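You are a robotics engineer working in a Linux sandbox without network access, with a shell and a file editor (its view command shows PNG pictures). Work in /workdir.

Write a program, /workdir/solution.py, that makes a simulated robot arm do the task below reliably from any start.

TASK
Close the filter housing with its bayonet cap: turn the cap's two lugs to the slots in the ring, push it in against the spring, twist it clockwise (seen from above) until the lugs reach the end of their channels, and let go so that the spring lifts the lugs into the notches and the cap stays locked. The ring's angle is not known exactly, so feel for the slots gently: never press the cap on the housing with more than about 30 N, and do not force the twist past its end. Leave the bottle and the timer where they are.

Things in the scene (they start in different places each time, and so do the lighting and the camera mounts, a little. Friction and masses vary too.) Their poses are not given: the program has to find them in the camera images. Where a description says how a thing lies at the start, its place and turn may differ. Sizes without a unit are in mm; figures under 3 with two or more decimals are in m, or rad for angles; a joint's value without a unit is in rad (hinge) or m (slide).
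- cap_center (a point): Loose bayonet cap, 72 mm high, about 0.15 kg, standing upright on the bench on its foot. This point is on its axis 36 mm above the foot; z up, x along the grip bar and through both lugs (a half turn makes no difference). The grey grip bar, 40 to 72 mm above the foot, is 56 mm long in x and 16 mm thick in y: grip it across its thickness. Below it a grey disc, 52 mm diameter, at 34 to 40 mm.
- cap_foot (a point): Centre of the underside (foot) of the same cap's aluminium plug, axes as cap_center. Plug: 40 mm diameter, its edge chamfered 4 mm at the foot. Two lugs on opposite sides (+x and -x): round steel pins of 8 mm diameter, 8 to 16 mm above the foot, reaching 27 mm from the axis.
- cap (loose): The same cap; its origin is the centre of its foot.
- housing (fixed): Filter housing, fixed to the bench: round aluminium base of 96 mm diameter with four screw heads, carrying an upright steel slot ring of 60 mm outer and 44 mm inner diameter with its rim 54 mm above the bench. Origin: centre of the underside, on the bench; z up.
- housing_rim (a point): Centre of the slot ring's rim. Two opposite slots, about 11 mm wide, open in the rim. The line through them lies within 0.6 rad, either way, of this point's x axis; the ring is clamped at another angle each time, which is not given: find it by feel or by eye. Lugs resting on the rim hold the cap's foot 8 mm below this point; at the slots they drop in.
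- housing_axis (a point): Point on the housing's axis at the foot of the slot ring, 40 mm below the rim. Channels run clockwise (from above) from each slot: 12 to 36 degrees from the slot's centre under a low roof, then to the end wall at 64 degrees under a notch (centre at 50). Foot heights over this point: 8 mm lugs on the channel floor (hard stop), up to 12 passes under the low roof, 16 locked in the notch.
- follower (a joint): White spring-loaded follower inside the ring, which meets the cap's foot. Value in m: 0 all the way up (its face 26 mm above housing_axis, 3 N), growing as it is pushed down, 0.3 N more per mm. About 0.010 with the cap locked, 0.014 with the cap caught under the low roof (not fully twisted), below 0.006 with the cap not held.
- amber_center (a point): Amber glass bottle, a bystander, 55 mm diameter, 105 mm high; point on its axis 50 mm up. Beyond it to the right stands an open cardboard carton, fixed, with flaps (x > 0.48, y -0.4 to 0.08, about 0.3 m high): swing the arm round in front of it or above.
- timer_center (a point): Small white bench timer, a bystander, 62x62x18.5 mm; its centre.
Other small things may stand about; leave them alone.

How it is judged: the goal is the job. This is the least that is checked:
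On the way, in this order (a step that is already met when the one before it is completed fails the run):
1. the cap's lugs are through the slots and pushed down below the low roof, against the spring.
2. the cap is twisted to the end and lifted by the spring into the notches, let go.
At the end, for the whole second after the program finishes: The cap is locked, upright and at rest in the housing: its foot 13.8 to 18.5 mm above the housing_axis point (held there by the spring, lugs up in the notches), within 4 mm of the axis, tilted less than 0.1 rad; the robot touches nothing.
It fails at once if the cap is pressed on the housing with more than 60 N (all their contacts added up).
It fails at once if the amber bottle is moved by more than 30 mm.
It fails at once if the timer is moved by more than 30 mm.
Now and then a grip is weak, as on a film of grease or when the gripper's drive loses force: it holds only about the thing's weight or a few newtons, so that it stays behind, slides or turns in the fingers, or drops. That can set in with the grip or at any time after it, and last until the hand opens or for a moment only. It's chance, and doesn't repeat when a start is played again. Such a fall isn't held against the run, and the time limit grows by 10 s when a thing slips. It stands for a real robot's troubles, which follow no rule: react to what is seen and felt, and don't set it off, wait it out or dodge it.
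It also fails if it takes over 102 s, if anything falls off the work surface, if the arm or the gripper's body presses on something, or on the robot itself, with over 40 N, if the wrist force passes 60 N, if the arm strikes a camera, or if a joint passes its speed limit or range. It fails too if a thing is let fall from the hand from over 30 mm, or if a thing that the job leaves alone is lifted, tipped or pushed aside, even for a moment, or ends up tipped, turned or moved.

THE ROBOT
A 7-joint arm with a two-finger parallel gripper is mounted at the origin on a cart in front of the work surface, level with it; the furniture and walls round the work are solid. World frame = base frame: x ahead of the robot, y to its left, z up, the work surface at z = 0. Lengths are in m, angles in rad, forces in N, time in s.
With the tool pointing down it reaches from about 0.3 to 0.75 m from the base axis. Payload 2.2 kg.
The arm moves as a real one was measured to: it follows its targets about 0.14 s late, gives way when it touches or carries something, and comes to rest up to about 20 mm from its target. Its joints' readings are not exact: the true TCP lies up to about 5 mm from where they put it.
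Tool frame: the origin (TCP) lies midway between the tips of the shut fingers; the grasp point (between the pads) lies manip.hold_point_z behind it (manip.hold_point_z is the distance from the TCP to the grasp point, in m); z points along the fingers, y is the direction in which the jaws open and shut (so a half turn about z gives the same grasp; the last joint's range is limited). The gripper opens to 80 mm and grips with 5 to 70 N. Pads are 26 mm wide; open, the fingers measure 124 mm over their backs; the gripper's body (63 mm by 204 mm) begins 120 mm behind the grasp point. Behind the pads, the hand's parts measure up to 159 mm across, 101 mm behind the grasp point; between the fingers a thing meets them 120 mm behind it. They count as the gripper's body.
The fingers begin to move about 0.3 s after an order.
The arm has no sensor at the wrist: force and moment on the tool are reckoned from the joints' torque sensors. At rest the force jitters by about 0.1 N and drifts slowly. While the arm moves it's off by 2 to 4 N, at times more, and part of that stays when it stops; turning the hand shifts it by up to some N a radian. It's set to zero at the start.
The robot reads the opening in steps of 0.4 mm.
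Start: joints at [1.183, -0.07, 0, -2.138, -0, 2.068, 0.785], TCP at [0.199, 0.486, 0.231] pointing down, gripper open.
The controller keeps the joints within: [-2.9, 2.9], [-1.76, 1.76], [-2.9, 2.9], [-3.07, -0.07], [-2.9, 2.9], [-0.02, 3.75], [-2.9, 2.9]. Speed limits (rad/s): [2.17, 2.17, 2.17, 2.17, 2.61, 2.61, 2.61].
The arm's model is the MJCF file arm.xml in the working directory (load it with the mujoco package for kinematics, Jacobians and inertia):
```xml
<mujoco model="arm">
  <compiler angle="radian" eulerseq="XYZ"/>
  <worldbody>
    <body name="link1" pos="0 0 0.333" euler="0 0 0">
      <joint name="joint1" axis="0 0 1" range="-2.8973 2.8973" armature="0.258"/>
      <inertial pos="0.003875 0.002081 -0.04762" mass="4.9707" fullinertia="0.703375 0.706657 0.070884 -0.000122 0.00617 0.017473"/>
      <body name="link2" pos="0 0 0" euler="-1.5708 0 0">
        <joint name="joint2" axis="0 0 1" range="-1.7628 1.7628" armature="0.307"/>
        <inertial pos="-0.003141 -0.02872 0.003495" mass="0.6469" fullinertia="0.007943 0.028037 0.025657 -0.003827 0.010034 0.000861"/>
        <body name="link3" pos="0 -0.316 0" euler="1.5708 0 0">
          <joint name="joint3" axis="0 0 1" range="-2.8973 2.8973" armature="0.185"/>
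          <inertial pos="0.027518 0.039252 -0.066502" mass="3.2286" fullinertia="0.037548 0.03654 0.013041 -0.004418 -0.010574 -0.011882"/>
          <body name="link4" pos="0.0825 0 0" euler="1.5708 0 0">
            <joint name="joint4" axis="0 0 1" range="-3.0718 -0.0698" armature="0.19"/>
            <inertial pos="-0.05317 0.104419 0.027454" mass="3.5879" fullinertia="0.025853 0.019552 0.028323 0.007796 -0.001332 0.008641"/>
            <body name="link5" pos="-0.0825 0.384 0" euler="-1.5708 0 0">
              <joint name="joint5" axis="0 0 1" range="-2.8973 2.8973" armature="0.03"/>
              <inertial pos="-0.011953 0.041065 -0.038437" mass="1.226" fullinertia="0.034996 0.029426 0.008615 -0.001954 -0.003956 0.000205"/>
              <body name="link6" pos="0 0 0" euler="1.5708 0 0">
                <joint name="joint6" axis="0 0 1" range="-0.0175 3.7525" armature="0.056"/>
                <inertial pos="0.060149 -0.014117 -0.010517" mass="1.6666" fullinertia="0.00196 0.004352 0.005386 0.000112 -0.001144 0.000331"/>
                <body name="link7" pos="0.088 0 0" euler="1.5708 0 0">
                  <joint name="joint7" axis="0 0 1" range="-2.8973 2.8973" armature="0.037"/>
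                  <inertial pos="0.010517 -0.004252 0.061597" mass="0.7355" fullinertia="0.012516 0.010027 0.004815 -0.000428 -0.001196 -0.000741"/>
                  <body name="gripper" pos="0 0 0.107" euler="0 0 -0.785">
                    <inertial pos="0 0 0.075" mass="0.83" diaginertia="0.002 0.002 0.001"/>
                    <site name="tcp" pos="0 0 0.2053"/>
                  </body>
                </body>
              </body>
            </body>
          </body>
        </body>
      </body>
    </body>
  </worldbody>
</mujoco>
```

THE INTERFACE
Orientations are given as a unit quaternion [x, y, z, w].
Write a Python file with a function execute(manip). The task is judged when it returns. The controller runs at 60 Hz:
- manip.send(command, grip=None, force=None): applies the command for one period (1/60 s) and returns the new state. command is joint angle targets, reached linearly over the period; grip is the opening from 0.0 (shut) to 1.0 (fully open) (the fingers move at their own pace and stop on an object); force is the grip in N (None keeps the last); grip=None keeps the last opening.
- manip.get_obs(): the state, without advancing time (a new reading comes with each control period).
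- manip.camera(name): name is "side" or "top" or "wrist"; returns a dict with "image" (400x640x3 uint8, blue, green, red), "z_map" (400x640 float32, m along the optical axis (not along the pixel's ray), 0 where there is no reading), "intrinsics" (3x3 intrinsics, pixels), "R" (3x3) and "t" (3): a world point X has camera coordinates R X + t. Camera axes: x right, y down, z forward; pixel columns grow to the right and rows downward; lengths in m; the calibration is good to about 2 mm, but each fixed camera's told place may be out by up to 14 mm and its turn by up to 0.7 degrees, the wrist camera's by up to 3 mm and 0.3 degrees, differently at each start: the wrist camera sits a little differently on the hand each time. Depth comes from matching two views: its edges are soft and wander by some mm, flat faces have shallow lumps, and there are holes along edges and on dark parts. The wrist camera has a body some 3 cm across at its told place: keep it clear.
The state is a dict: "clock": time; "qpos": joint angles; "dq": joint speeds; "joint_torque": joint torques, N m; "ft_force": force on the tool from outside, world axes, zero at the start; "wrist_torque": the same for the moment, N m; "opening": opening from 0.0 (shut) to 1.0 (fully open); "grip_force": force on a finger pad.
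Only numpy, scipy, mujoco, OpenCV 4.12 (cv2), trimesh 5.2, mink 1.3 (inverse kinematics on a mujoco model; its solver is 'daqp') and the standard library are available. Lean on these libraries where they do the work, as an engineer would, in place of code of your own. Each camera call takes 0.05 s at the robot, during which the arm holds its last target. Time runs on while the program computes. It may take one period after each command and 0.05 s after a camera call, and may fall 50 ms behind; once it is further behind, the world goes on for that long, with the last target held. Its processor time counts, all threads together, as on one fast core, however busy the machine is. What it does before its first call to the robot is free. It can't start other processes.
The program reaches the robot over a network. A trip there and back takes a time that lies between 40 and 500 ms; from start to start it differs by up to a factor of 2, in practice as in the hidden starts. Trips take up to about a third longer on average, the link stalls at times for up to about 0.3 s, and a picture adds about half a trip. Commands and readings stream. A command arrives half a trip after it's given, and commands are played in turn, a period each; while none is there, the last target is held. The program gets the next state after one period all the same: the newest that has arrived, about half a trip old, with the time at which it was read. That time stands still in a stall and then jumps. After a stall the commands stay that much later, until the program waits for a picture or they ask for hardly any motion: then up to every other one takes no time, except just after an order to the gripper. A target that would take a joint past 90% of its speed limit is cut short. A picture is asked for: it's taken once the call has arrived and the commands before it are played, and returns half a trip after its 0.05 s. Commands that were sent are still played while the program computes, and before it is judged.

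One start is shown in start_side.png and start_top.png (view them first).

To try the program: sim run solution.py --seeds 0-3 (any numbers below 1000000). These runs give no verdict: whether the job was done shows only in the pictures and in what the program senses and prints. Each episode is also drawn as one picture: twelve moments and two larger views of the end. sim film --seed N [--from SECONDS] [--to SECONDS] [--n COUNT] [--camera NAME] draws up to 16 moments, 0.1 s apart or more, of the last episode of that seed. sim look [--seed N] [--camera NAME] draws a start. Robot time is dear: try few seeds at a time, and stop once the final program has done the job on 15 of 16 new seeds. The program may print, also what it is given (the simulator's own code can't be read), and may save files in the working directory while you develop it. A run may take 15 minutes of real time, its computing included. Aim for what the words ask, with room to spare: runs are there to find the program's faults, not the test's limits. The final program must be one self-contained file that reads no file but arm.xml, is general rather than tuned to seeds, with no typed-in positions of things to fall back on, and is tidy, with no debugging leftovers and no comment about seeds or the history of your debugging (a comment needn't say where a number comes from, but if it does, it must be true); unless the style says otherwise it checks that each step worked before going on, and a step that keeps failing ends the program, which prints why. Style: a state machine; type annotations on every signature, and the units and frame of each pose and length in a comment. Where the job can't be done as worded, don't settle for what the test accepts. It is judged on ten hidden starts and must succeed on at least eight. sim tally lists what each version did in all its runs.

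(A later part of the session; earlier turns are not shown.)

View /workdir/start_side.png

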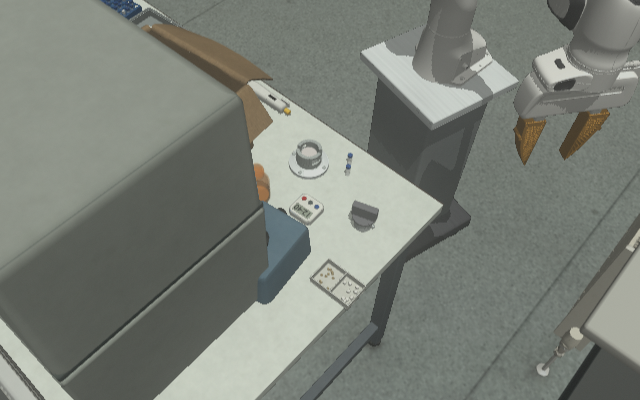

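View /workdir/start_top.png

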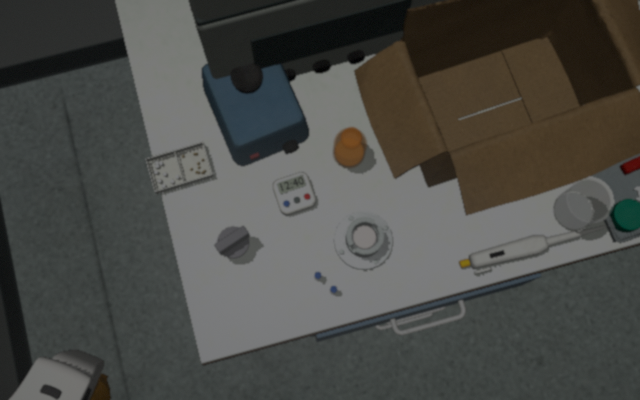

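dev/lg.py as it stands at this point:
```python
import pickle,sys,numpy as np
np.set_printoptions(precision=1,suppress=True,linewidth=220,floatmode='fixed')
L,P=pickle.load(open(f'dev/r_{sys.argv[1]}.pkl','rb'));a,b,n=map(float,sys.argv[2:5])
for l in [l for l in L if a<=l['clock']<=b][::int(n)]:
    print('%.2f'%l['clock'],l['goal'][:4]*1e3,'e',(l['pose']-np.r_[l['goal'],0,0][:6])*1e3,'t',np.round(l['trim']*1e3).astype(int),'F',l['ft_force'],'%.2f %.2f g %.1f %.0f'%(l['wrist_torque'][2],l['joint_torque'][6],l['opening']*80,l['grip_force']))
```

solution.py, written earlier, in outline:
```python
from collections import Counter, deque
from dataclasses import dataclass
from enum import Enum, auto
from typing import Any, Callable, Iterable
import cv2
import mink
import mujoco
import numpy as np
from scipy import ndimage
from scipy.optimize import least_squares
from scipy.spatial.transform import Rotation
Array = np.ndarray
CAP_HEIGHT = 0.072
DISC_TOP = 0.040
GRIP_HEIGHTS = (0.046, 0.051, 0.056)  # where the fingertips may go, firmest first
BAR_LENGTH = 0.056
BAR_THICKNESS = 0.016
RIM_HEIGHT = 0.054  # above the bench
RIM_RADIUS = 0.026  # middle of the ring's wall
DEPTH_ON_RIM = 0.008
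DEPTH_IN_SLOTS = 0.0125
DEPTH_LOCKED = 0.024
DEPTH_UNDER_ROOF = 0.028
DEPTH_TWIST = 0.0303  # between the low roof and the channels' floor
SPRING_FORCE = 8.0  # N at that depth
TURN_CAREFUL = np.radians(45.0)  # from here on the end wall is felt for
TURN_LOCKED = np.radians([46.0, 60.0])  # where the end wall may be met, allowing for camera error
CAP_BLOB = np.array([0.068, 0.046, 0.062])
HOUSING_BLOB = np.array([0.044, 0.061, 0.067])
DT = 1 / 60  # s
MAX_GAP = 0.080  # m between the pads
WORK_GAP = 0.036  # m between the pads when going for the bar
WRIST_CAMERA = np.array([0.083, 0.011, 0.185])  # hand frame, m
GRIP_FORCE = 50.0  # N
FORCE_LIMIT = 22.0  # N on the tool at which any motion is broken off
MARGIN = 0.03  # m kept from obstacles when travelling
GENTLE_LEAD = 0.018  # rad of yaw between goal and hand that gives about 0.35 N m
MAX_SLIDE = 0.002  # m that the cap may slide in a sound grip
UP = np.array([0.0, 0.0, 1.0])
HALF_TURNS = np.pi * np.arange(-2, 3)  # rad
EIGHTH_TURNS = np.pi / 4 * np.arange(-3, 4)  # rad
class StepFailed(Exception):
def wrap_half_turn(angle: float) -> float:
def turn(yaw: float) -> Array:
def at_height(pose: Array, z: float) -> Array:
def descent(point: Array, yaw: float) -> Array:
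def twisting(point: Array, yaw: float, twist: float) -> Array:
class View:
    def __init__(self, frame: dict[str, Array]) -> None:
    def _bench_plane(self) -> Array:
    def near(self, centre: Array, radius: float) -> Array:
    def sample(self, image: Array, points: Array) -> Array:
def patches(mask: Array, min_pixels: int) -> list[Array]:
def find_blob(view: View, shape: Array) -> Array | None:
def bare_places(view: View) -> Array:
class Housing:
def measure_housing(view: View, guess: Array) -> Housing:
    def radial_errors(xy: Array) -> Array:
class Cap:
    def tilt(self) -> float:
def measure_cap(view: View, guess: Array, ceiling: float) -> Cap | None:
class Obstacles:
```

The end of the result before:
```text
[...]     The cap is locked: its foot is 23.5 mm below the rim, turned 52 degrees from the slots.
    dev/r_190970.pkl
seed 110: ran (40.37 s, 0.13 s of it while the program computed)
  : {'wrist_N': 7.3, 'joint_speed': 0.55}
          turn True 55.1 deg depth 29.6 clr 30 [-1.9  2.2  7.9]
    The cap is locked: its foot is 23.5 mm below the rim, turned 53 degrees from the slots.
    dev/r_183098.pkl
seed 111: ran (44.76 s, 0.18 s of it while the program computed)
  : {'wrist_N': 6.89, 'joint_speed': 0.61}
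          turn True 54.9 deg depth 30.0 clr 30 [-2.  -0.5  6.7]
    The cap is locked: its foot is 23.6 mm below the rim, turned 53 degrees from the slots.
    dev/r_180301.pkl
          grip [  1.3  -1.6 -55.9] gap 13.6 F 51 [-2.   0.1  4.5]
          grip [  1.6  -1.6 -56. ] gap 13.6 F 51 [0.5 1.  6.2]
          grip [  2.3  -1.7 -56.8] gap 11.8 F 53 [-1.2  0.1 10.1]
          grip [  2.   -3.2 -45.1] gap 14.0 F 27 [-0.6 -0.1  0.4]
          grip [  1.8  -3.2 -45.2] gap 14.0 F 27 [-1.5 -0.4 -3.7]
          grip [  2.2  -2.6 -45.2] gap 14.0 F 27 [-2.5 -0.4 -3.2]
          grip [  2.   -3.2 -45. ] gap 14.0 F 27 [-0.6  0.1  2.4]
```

```bash
cd /workdir; sed -n '/^seed 103:/,/pkl/p;/^seed 106:/,/pkl/p;/^seed 109:/,/pkl/p' dev/o1.txt; python dev/lg.py 214868 24 38 15; sim film --seed 103 --from 28 --to 90 --n 9 --camera wrist
```

View /workdir/pics/film_29_103.png

```text
seed 103: stopped at 112.01 s: out of time (112.01 s, 0.46 s of it while the program computed)
  : {'wrist_N': 23.42, 'joint_speed': 0.65}
  printed:
      0.0 s  SURVEY
      0.2 s  FIND_SLOTS
      9.2 s  FIND_CAP
     10.8 s  GRASP
          grip [  2.6  -1.5 -55.9] gap 13.6 F 50 [ 0.4  0.2 -0.7]
     16.7 s  LIFT
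          grip [  2.8  -1.5 -55.9] gap 13.6 F 50 [-0.2  0.5 -2.8]
     17.9 s  CARRY
          grip [  3.3  -1.9 -55.9] gap 13.6 F 50 [-0.5  1.5 -2.9]
     26.3 s  FEEL
          grip [  2.8  -1.5 -55.9] gap 13.6 F 50 [ 0.1 -1.2  2.9]
     28.7 s  PUSH
          grip [  2.8  -1.4 -55.9] gap 13.6 F 50 [-1.2 -1.3  8.1]
     30.3 s  TWIST
          turn True 19.0 deg depth 30.9 clr -2 [0.9 0.5 5.5]
    TWIST failed: the twist jams at 19 degrees.
     33.9 s  LET_GO
     37.7 s  FIND_CAP
     42.9 s  GRASP
          grip [  1.3  -1.6 -55.9] gap 13.6 F 51 [-2.   0.1  4.5]
     52.9 s  PUSH
          grip [  1.6  -1.6 -56. ] gap 13.6 F 51 [0.5 1.  6.2]
     54.4 s  TWIST
          turn True 21.4 deg depth 30.4 clr -1 [0.2 2.4 7.3]
    TWIST failed: the twist jams at 21 degrees.
     56.7 s  LET_GO
     60.6 s  FIND_CAP
     65.9 s  GRASP
          grip [ -0.1  -1.6 -58.3] gap 13.2 F 50 [ 2.4  1.7 -0.3]
     76.4 s  PUSH
          grip [  2.3  -1.7 -56.8] gap 11.8 F 53 [-1.2  0.1 10.1]
    PUSH failed: the cap does not go deep enough.
     77.9 s  LET_GO
     81.8 s  FIND_CAP
     86.9 s  GRASP
    GRASP failed: the hand met 22 N.
     95.2 s  LET_GO
     96.9 s  FIND_CAP
     99.2 s  GRASP
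    GRASP failed: the hand met 22 N.
    105.5 s  LET_GO
    107.2 s  FIND_CAP
    dev/r_214868.pkl
seed 106: ran (54.93 s, 0.34 s of it while the program computed)
  : {'wrist_N': 7.01, 'joint_speed': 0.64}
  printed:
      0.0 s  SURVEY
      0.3 s  FIND_SLOTS
      9.6 s  FIND_CAP
     11.7 s  GRASP
          grip [  1.8  -0.6 -56.3] gap 13.6 F 50 [-0.6  0.3 -1.2]
     17.9 s  LIFT
          grip [  1.5  -0.6 -56.4] gap 13.6 F 50 [-0.6 -0.  -2.5]
     19.1 s  CARRY
          grip [  1.6  -0.7 -56.8] gap 13.6 F 50 [-3.2 -1.1 -1.7]
     27.6 s  FEEL
          grip [  1.7  -0.6 -56.3] gap 13.6 F 50 [0.3 0.8 3.9]
     30.0 s  PUSH
          grip [  2.2  -0.7 -56.3] gap 13.6 F 50 [-0.2 -0.8  7.7]
     31.5 s  TWIST
          turn False 42.3 deg depth 30.3 clr 12 [0.5 1.8 7.6]
          turn True 55.8 deg depth 30.1 clr 12 [1.9 1.4 6.5]
     44.7 s  LET_GO
     48.5 s  FIND_CAP
    The cap is locked: its foot is 23.8 mm below the rim, turned 54 degrees from the slots.
    dev/r_180396.pkl
seed 109: ran (55.25 s, 0.2 s of it while the program computed)
  : {'wrist_N': 7.44, 'joint_speed': 0.52}
  printed:
      0.0 s  SURVEY
      0.4 s  FIND_SLOTS
      5.9 s  FIND_CAP
      8.5 s  GRASP
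          grip [  2.   -3.2 -45.1] gap 14.0 F 27 [-0.6 -0.1  0.4]
     13.3 s  LIFT
          grip [  1.8  -3.2 -45.2] gap 14.0 F 27 [-1.5 -0.4 -3.7]
     14.5 s  CARRY
          grip [  2.2  -2.6 -45.2] gap 14.0 F 27 [-2.5 -0.4 -3.2]
     19.9 s  FEEL
          grip [  2.   -3.2 -45. ] gap 14.0 F 27 [-0.6  0.1  2.4]
     22.3 s  PUSH
          grip [  3.1  -3.1 -38.8] gap 13.6 F 50 [ 0.2 -1.3  6.4]
    PUSH failed: the cap slid in the fingers.
     23.9 s  LET_GO
     27.7 s  FIND_CAP
     29.0 s  GRASP
          grip [  1.3  -3.4 -46.4] gap 13.2 F 50 [0.1 2.1 1.1]
     34.2 s  PUSH
          grip [  1.1  -3.3 -46.4] gap 13.2 F 50 [ 1.6 -0.2  7. ]
     35.7 s  TWIST
          turn False 42.4 deg depth 29.9 clr 13 [ 2.1 -1.3  4.3]
          turn True 55.2 deg depth 30.6 clr 13 [2.7 0.  4. ]
     48.6 s  LET_GO
     52.4 s  FIND_CAP
    The cap is locked: its foot is 23.5 mm below the rim, turned 52 degrees from the slots.
    dev/r_190970.pkl
24.00 [ 525.4   60.8  122.0 2363.2] e [-0.3 -1.9 -4.4 -5.2 -3.2  4.1] t [0 0 0 0 1 0] F [-2.0  1.9 -1.1] 0.41 0.27 g 13.6 50
24.26 [ 525.4   60.8  122.0 2363.2] e [-0.2 -1.9 -4.4 -5.2 -2.9  3.8] t [ 0  1  2  2  2 -1] F [-2.3  2.0 -1.7] 0.44 0.21 g 13.6 50
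24.52 [ 525.4   60.8  122.0 2363.2] e [-0.1  0.6 -2.3 -0.2 -1.4  1.9] t [ 0  1  3  3  3 -2] F [-1.1  0.9 -2.8] 0.21 -0.15 g 13.6 50
24.76 [ 525.4   60.8  122.0 2363.2] e [-0.1  2.1 -0.5  2.6 -0.4  0.6] t [ 0  1  3  3  3 -2] F [-1.1  0.2 -3.5] 0.19 -0.15 g 13.6 50
25.27 [ 525.4   60.8  121.5 2363.2] e [ 0.1  0.2  0.5 -0.5 -0.0  0.2] t [ 0  0  3  2  3 -3] F [-1.1  1.7 -2.3] 0.27 -0.19 g 13.6 50
25.52 [ 525.5   60.3  115.4 2363.2] e [ 0.0  0.6  6.6 -0.6  0.1  0.0] t [ 0  0  3  2  3 -3] F [-1.2  2.0 -2.1] 0.29 -0.12 g 13.6 50
25.75 [ 525.5   60.1  114.0 2363.2] e [-0.5  0.4  4.5 -0.3  0.9 -1.0] t [ 0  0  3  2  3 -3] F [-0.3  2.1 -1.2] 0.16 -0.25 g 13.6 50
26.02 [ 525.5   60.1  114.0 2363.2] e [-0.9  0.1  0.6 -0.3 -0.5  0.8] t [ 0  0  3  2  3 -3] F [-0.8  2.3 -1.3] 0.25 -0.10 g 13.6 50
26.27 [ 525.5   60.1  114.0 2363.2] e [-0.9  0.1  0.5 -0.3 -0.4  0.7] t [ 1  0  3  2  3 -3] F [-0.8  2.5 -1.1] 0.27 -0.02 g 13.6 50
26.51 [ 525.5   60.1  113.3 2363.2] e [-0.6  0.1  1.4 -0.2  0.2 -0.1] t [ 1  0  3  2  3 -3] F [-1.0  2.2 -1.1] 0.28 -0.13 g 13.6 50
26.77 [ 525.5   60.1  110.5 2363.2] e [-0.4  0.1  4.1 -0.1  0.5 -0.5] t [ 1  0  3  2  3 -3] F [-1.4  2.1 -1.5] 0.32 -0.12 g 13.6 50
27.02 [ 525.5   60.1  106.2 2363.2] e [-0.2  0.1  6.4 -0.1  0.8 -0.9] t [ 1  0  3  2  3 -3] F [-1.3  3.0 -1.3] 0.36 -0.02 g 13.6 50
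27.27 [ 525.5   60.1  101.3 2363.2] e [-0.2  0.1  7.0 -0.1  0.7 -0.7] t [ 1  0  3  2  3 -3] F [-0.8  2.1 -2.0] 0.26 -0.08 g 13.6 50
27.51 [ 525.5   60.1   96.8 2363.2] e [-0.2  0.1  6.6 -0.1  0.5 -0.5] t [ 1  0  3  2  3 -2] F [-0.6  2.0 -2.4] 0.23 -0.24 g 13.6 50
27.77 [ 525.5   60.1   93.6 2363.2] e [-0.1  0.1  4.9 -0.1  0.4 -0.3] t [ 1  0  3  2  3 -2] F [-1.1  0.9 -1.8] 0.18 -0.15 g 13.6 50
28.02 [ 525.5   60.1   92.5 2363.2] e [ 0.0 -0.1  3.4 -0.5  0.4 -0.3] t [ 1  0  3  2  3 -2] F [-1.2  1.4  0.9] 0.14 -0.27 g 13.6 50
28.27 [ 525.5   60.1   92.5 2363.2] e [-0.1 -0.1  3.2 -0.6  0.3 -0.2] t [ 1  0  3  2  3 -2] F [-0.8  1.6  1.9] 0.10 -0.21 g 13.6 50
28.78 [ 525.5   60.2   92.1 2363.1] e [-0.1 -0.2  3.6 -0.5  0.4 -0.4] t [ 1  0  3  2  3 -2] F [-0.7  1.4  1.9] 0.07 -0.26 g 13.6 50
29.03 [ 525.5   60.3   88.8 2363.0] e [-0.1 -0.3  6.5 -0.4  0.6 -0.5] t [ 1  0  2  2  2 -2] F [-0.7  1.4  2.0] 0.10 -0.04 g 13.6 50
29.27 [ 525.4   60.5   85.5 2362.9] e [-0.2 -0.5  5.6 -0.3  0.8 -0.8] t [ 1  0  2  2  2 -2] F [-1.0  1.1  5.0] 0.17 0.21 g 13.6 50
29.53 [ 525.4   60.7   82.3 2362.7] e [-0.2 -0.7  3.8 -0.1 -0.0  0.3] t [ 1  0  2  2  2 -2] F [-2.0  2.0  5.3] 0.39 0.62 g 13.6 50
29.78 [ 525.4   60.8   79.7 2362.6] e [-0.2 -0.8  2.7 -0.0 -0.4  0.7] t [ 1  0  2  2  2 -2] F [-1.7  1.0  6.6] 0.30 0.52 g 13.6 50
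30.03 [ 525.4   60.8   79.7 2362.6] e [-0.3 -0.8 -0.4 -0.0 -0.5  0.9] t [ 1  0  2  2  2 -2] F [-2.0  1.2  7.0] 0.33 0.61 g 13.6 50
30.52 [ 525.4   60.8   79.6 2323.0] e [-0.2 -0.8 -0.4 35.5 -0.5  0.8] t [ 1  0  2  0  2 -3] F [-1.6  1.3  7.1] 0.27 0.74 g 13.6 50
30.77 [ 525.2   60.7   79.6 2288.0] e [-0.3 -0.6 -0.6 43.0 -0.4  0.9] t [ 1  0  2  0  3 -3] F [-0.6  1.3  6.2] 0.18 0.53 g 13.6 50
31.02 [ 525.1   60.7   79.6 2251.5] e [-0.3 -0.4 -0.7 43.3 -0.5  0.9] t [ 1  0  2  0  3 -3] F [-1.0  1.1  6.0] 0.21 0.56 g 13.6 50
31.27 [ 525.0   60.7   79.6 2207.3] e [-0.2 -0.2 -0.8 48.7 -0.5  1.1] t [ 1  0  2  0  3 -4] F [0.0 2.3 6.8] 0.14 0.53 g 13.6 50
31.52 [ 524.9   60.7   79.6 2165.5] e [-0.2  0.0 -0.8 48.6 -0.5  1.2] t [ 1  0  3  0  3 -4] F [-0.8  1.4  6.5] 0.20 0.54 g 13.6 50
31.77 [ 524.7   60.7   79.6 2127.3] e [-0.1  0.4 -0.8 49.0 -0.5  1.2] t [ 1  0  3  0  3 -4] F [-0.3  2.3  7.4] 0.20 0.60 g 13.6 50
32.02 [ 524.6   60.7   79.6 2092.6] e [-0.1  1.2 -0.8 48.9 -0.4  1.2] t [ 1  0  3  0  3 -5] F [-0.2  2.2  5.9] 0.20 0.62 g 13.6 50
32.27 [ 524.5   60.7   79.6 2060.6] e [-0.2  2.2 -0.8 46.8 -0.2  1.0] t [ 1  0  4  0  4 -5] F [-0.7  1.2  5.9] 0.18 0.59 g 13.6 51
32.52 [ 524.4   60.7   79.6 2029.8] e [-0.6  2.6 -0.7 48.4  0.1  1.3] t [ 1  0  4  0  4 -6] F [-0.4  1.6  5.6] 0.25 0.65 g 13.6 51
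32.77 [ 524.4   60.7   79.6 2006.4] e [-0.8  2.9 -0.7 47.9  1.9  2.1] t [ 1  0  4  0  3 -6] F [-0.2  1.7  4.7] 0.35 0.68 g 13.6 51
33.02 [ 524.3   60.7   79.6 1994.3] e [-0.8  3.1 -0.6 41.5  2.0  2.1] t [ 1  0  4  0  3 -7] F [-0.2  2.3  4.4] 0.55 0.86 g 13.6 52
33.27 [ 524.3   60.7   79.6 1994.3] e [-0.8  3.2 -0.6 36.6  2.0  2.0] t [ 1  0  5  0  2 -8] F [-0.2  2.9  4.6] 0.65 0.94 g 13.6 52
33.52 [ 524.3   60.7   79.6 1994.3] e [-0.8  3.2 -0.6 36.6  2.0  2.0] t [ 1  0  5  0  1 -9] F [-0.1  3.0  4.6] 0.65 0.55 g 13.6 52
33.76 [ 524.3   60.7   79.6 1994.3] e [-0.8  3.2 -0.6 36.5  2.0  2.0] t [ 1  0  5  0  0 -9] F [-0.0  3.1  4.4] 0.64 0.56 g 13.6 52
34.02 [ 524.4   60.7   79.9 2030.9] e [-0.9  3.2 -0.9  0.0  2.0  2.0] t [  1   0   5   0   0 -10] F [0.1 3.1 4.3] 0.65 0.52 g 13.6 52
34.27 [ 524.4   60.7   80.6 2030.9] e [-0.9  3.0 -1.5 15.3  2.0  2.0] t [  1   0   5   0   0 -10] F [1.3 2.8 2.9] 0.37 0.03 g 13.6 51
34.52 [ 524.4   60.7   81.3 2030.9] e [-0.8  3.0 -2.1 16.5  2.1  1.7] t [  1   0   5   0   0 -10] F [0.5 2.6 2.1] 0.37 -0.07 g 13.6 51
34.78 [ 524.4   60.7   81.9 2030.9] e [-0.7  3.0 -2.5 16.5  2.1  1.6] t [  1   0   5   0   0 -10] F [0.6 2.7 0.8] 0.37 -0.07 g 13.6 51
35.02 [ 524.4   60.7   81.9 2030.9] e [-0.8  2.9 -2.1 16.5  2.0  1.9] t [  1   0   5   0   0 -10] F [ 0.7  3.1 -0.6] 0.36 0.08 g 13.6 52
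36.12 [ 523.6   63.6   79.8 2047.3] e [0.2 0.1 0.2 7.2 3.5 2.3] t [ 1  0  3  2  3 -3] F [-1.4  0.4 -0.2] 0.32 0.22 g 13.6 52
36.38 [ 523.6   63.6   79.8 2047.3] e [0.2 0.1 0.2 7.2 3.5 2.3] t [ 1  0  3  2  3 -3] F [-1.4  0.4 -0.2] 0.32 0.13 g 13.6 52
36.62 [ 523.6   63.6   79.8 2047.3] e [-0.8  0.3 -0.0  7.8  2.3  5.2] t [ 1  0  3  2  3 -3] F [-3.2  2.7 -1.3] 0.24 0.37 g 21.1 1
36.88 [ 523.6   63.6   79.8 2047.3] e [-0.9  0.5 -0.0  8.1  2.3  5.2] t [ 1  0  3  2  3 -3] F [-2.9  2.1 -1.0] 0.27 0.24 g 26.5 1
37.06 [ 523.6   63.6   82.7 2047.3] e [-0.9  0.5 -2.9  8.1  2.3  5.2] t [ 1  0  3  2  3 -3] F [-2.8  2.0 -1.1] 0.24 0.30 g 26.5 1
37.38 [ 523.6   63.6  103.2 2047.3] e [ -1.1   0.4 -22.3   8.1   2.1   5.7] t [ 1  0  3  2  3 -3] F [-1.5  2.5 -2.6] 0.28 0.24 g 26.5 1
37.62 [ 523.6   63.6  122.7 2047.3] e [ -1.0   0.5 -29.3   8.2   1.3   8.3] t [ 1  0  3  2  3 -3] F [-1.6  3.4 -4.0] 0.32 0.21 g 26.5 1
37.89 [ 523.6   63.6  130.3 2047.3] e [  0.0   0.7 -10.6   8.3   3.1   4.1] t [ 1  0  3  2  3 -3] F [-0.4  1.0 -1.0] 0.12 -0.04 g 26.5 0
picture: /workdir/pics/part_3_103.png
```

```text
The path /workdir/pics/film_29_103.png does not exist. Please provide a valid path.
```

View /workdir/pics/part_3_103.png

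```bash
cd /workdir; python - <<'E'
import pickle
from solution import *
np.set_printoptions(precision=0,suppress=True,linewidth=200)
# flap from wrist clouds, in the hand frame at the moments of contact
for n,t in(('214868',32.0),('214868',33.5),('218757',None)):
    L,P=pickle.load(open(f'dev/r_{n}.pkl','rb'))
    pose=min(L,key=lambda l:abs(l['clock']-t))['pose'] if t else np.array([.5064,.0476,.0772,-1.4458])
    v=View(P[0][1]);h=find_blob(v,HOUSING_BLOB);c=find_blob(v,CAP_BLOB);O=Obstacles(v,[h,c],P[0][2])
    H=measure_housing(View(P[1][1]),h);O.points[:,:2]+=H.rim[:2]-h
    W=[]
    for p in P[1:3]:
        w=View(p[1]);W.append(w.points[:230][w.valid[:230]&(w.height[:230]>.12)])
    print(n,t,pose[:4]*1e3,P[1][2]*1e3,P[2][2]*1e3)
    for pts in(O.points,np.vstack(W)):
        q=(pts-pose[:3])@turn(pose[3])*1e3;sg=-1 if t else 1
        print('   y',np.arange(10,120,10))
        for x in range(-40,41,10):
            print('%4d'%x,np.array([q[(abs(q[:,0]-x)<5)&(abs(sg*q[:,1]-y)<5),2].max(initial=0) for y in range(10,120,10)]).astype(int))
L,P=pickle.load(open('dev/r_214868.pkl','rb'))
d=pickle.load(open('dev/start_1799215642942.pkl','rb'));cv2.imwrite('dev/a.png',cv2.resize(d['side']['image'][0:190,480:640],None,fx=5,fy=5,interpolation=cv2.INTER_CUBIC))
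E
```

View /workdir/dev/a.png

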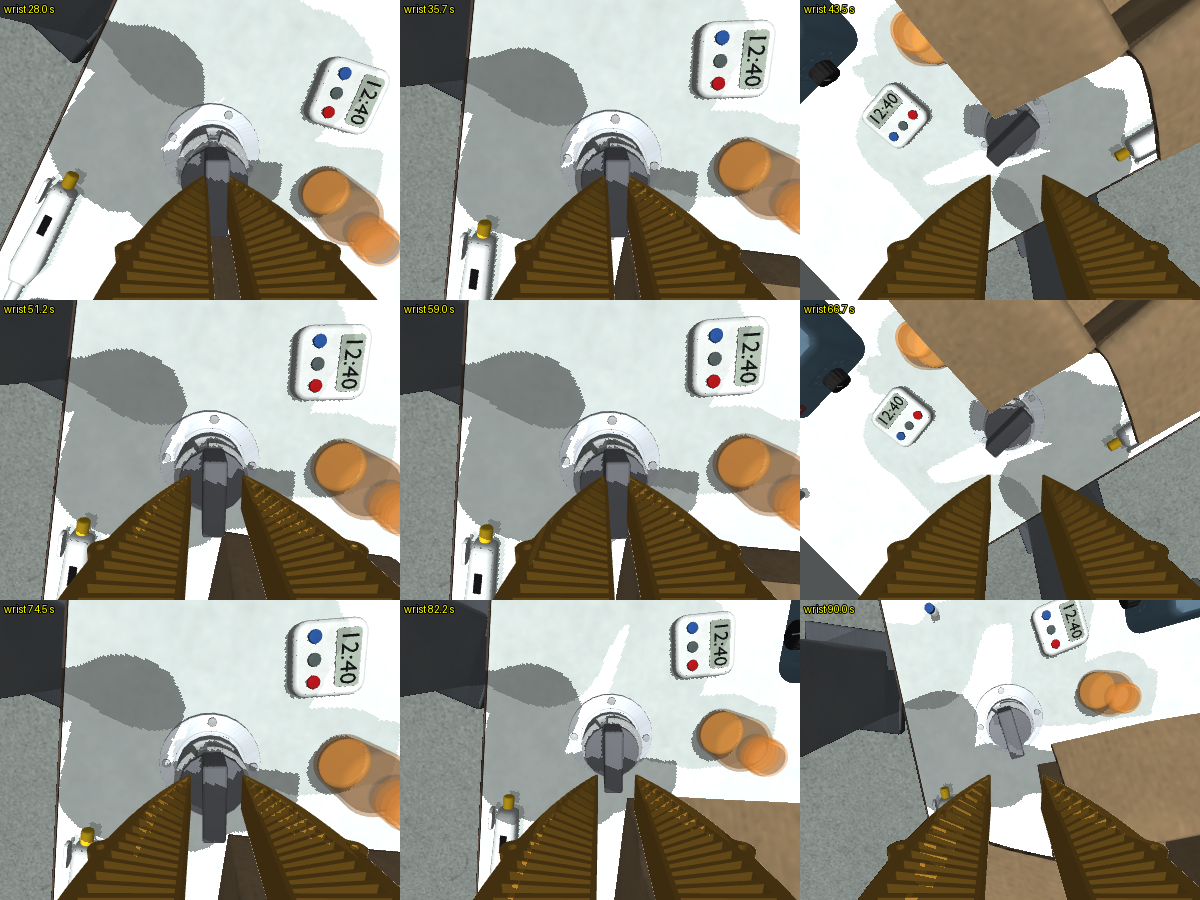

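```text
214868 32.0 [ 525.   62.   79. 2145.] [ 508.   93.  150. -385.    0.   -0.] [ 537.   49.  219. 2402.    0.   -0.]
   y [ 10  20  30  40  50  60  70  80  90 100 110]
 -40 [  0   0 113 105  97 105  97  97  89  97  89]
 -30 [ 0  0 89 97 89 89 89 89 81 89  9]
 -20 [ 0  0 81 89 81  0 81  0  0  9 17]
 -10 [ 0  0  0  0  0  0  0  0  0  9 25]
   0 [ 0  0  0  0  0  0  0  0  0 17 25]
  10 [0 0 0 0 0 0 0 0 0 0 1]
  20 [0 0 0 0 0 0 0 0 0 0 0]
  30 [0 0 0 0 0 0 0 0 0 0 0]
  40 [0 0 0 0 0 0 0 0 0 0 0]
   y [ 10  20  30  40  50  60  70  80  90 100 110]
 -40 [ 65 113 113 110 108 106 104 102 100  94  88]
 -30 [  0  95 102 100  97  96  93  91  90  90  88]
 -20 [ 0 71 90 89 88 86 83 82 81 79 73]
 -10 [ 0 49 78 78 73 64  0  0  0  0  0]
   0 [0 0 0 0 0 0 0 0 0 0 0]
  10 [0 0 0 0 0 0 0 0 0 0 0]
  20 [0 0 0 0 0 0 0 0 0 0 0]
  30 [0 0 0 0 0 0 0 0 0 0 0]
  40 [0 0 0 0 0 0 0 0 0 0 0]
214868 33.5 [ 523.   64.   79. 2031.] [ 508.   93.  150. -385.    0.   -0.] [ 537.   49.  219. 2402.    0.   -0.]
   y [ 10  20  30  40  50  60  70  80  90 100 110]
 -40 [  0   0 112 104 104 104 104 104 112 104  96]
 -30 [ 0  0 88 96 96 96 88 96 88 96 88]
 -20 [ 0  0  0 88 80 88 80 80 88 88  8]
 -10 [ 0  0  0  0 72  0  0  0  0  8 16]
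   0 [ 0  0  0  0  0  0  0  0  0  8 24]
  10 [ 0  0  0  0  0  0  0  0  0 16 24]
  20 [0 0 0 0 0 0 0 0 0 0 0]
  30 [0 0 0 0 0 0 0 0 0 0 0]
  40 [0 0 0 0 0 0 0 0 0 0 0]
   y [ 10  20  30  40  50  60  70  80  90 100 110]
 -40 [  0  98 113 113 112 110 112 109 104  97   0]
 -30 [  0  78 103 103 101 100 100  99  98  97  91]
 -20 [ 0 65 91 92 92 90 90 88 88 89 88]
 -10 [ 0  0 78 81 79 80 79 78 79 75 76]
   0 [0 0 0 0 0 0 0 0 0 0 0]
  10 [0 0 0 0 0 0 0 0 0 0 0]
  20 [0 0 0 0 0 0 0 0 0 0 0]
  30 [0 0 0 0 0 0 0 0 0 0 0]
  40 [0 0 0 0 0 0 0 0 0 0 0]
218757 None [  506.    48.    77. -1446.] [ 495.   37.  166. 1180.    1.    3.] [ 524.   37.  200. 2627.    1.   -1.]
   y [ 10  20  30  40  50  60  70  80  90 100 110]
 -40 [0 0 0 0 0 0 0 0 0 0 0]
 -30 [ 0  0  0  0  0  0  0  0 90 98 82]
 -20 [  0   0   0   0   0   0  82  90  98  98 106]
 -10 [  0   0   0   0   0   0  98  98  98  98 106]
   0 [  0   0   0   0   0   0 106 106 114 106 106]
  10 [  0   0   0   0   0   0 114 114 114 122 122]
  20 [  0   0   0   0   0   0 122 122 130 138 138]
  30 [  0   0   0   0   0   0 138 130 138 138 146]
  40 [  0   0   0   0   0   0 122 138 138 138 130]
   y [ 10  20  30  40  50  60  70  80  90 100 110]
 -40 [0 0 0 0 0 0 0 0 0 0 0]
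 -30 [ 0  0  0  0  0  0  0  0  0 82 86]
 -20 [ 0  0  0  0  0 77 82 86 90 92 95]
 -10 [  0   0   0   0  83  91  94  96  99 102 105]
   0 [  0   0   0   0   0 102 104 106 109 112 114]
  10 [  0   0   0   0   0 112 114 117 119 121 123]
  20 [  0   0   0   0   0 119 124 127 128 130 128]
  30 [  0   0   0   0   0 101 124 129 135 135 127]
  40 [ 0  0  0  0  0  0 80  0  0  0  0]
```

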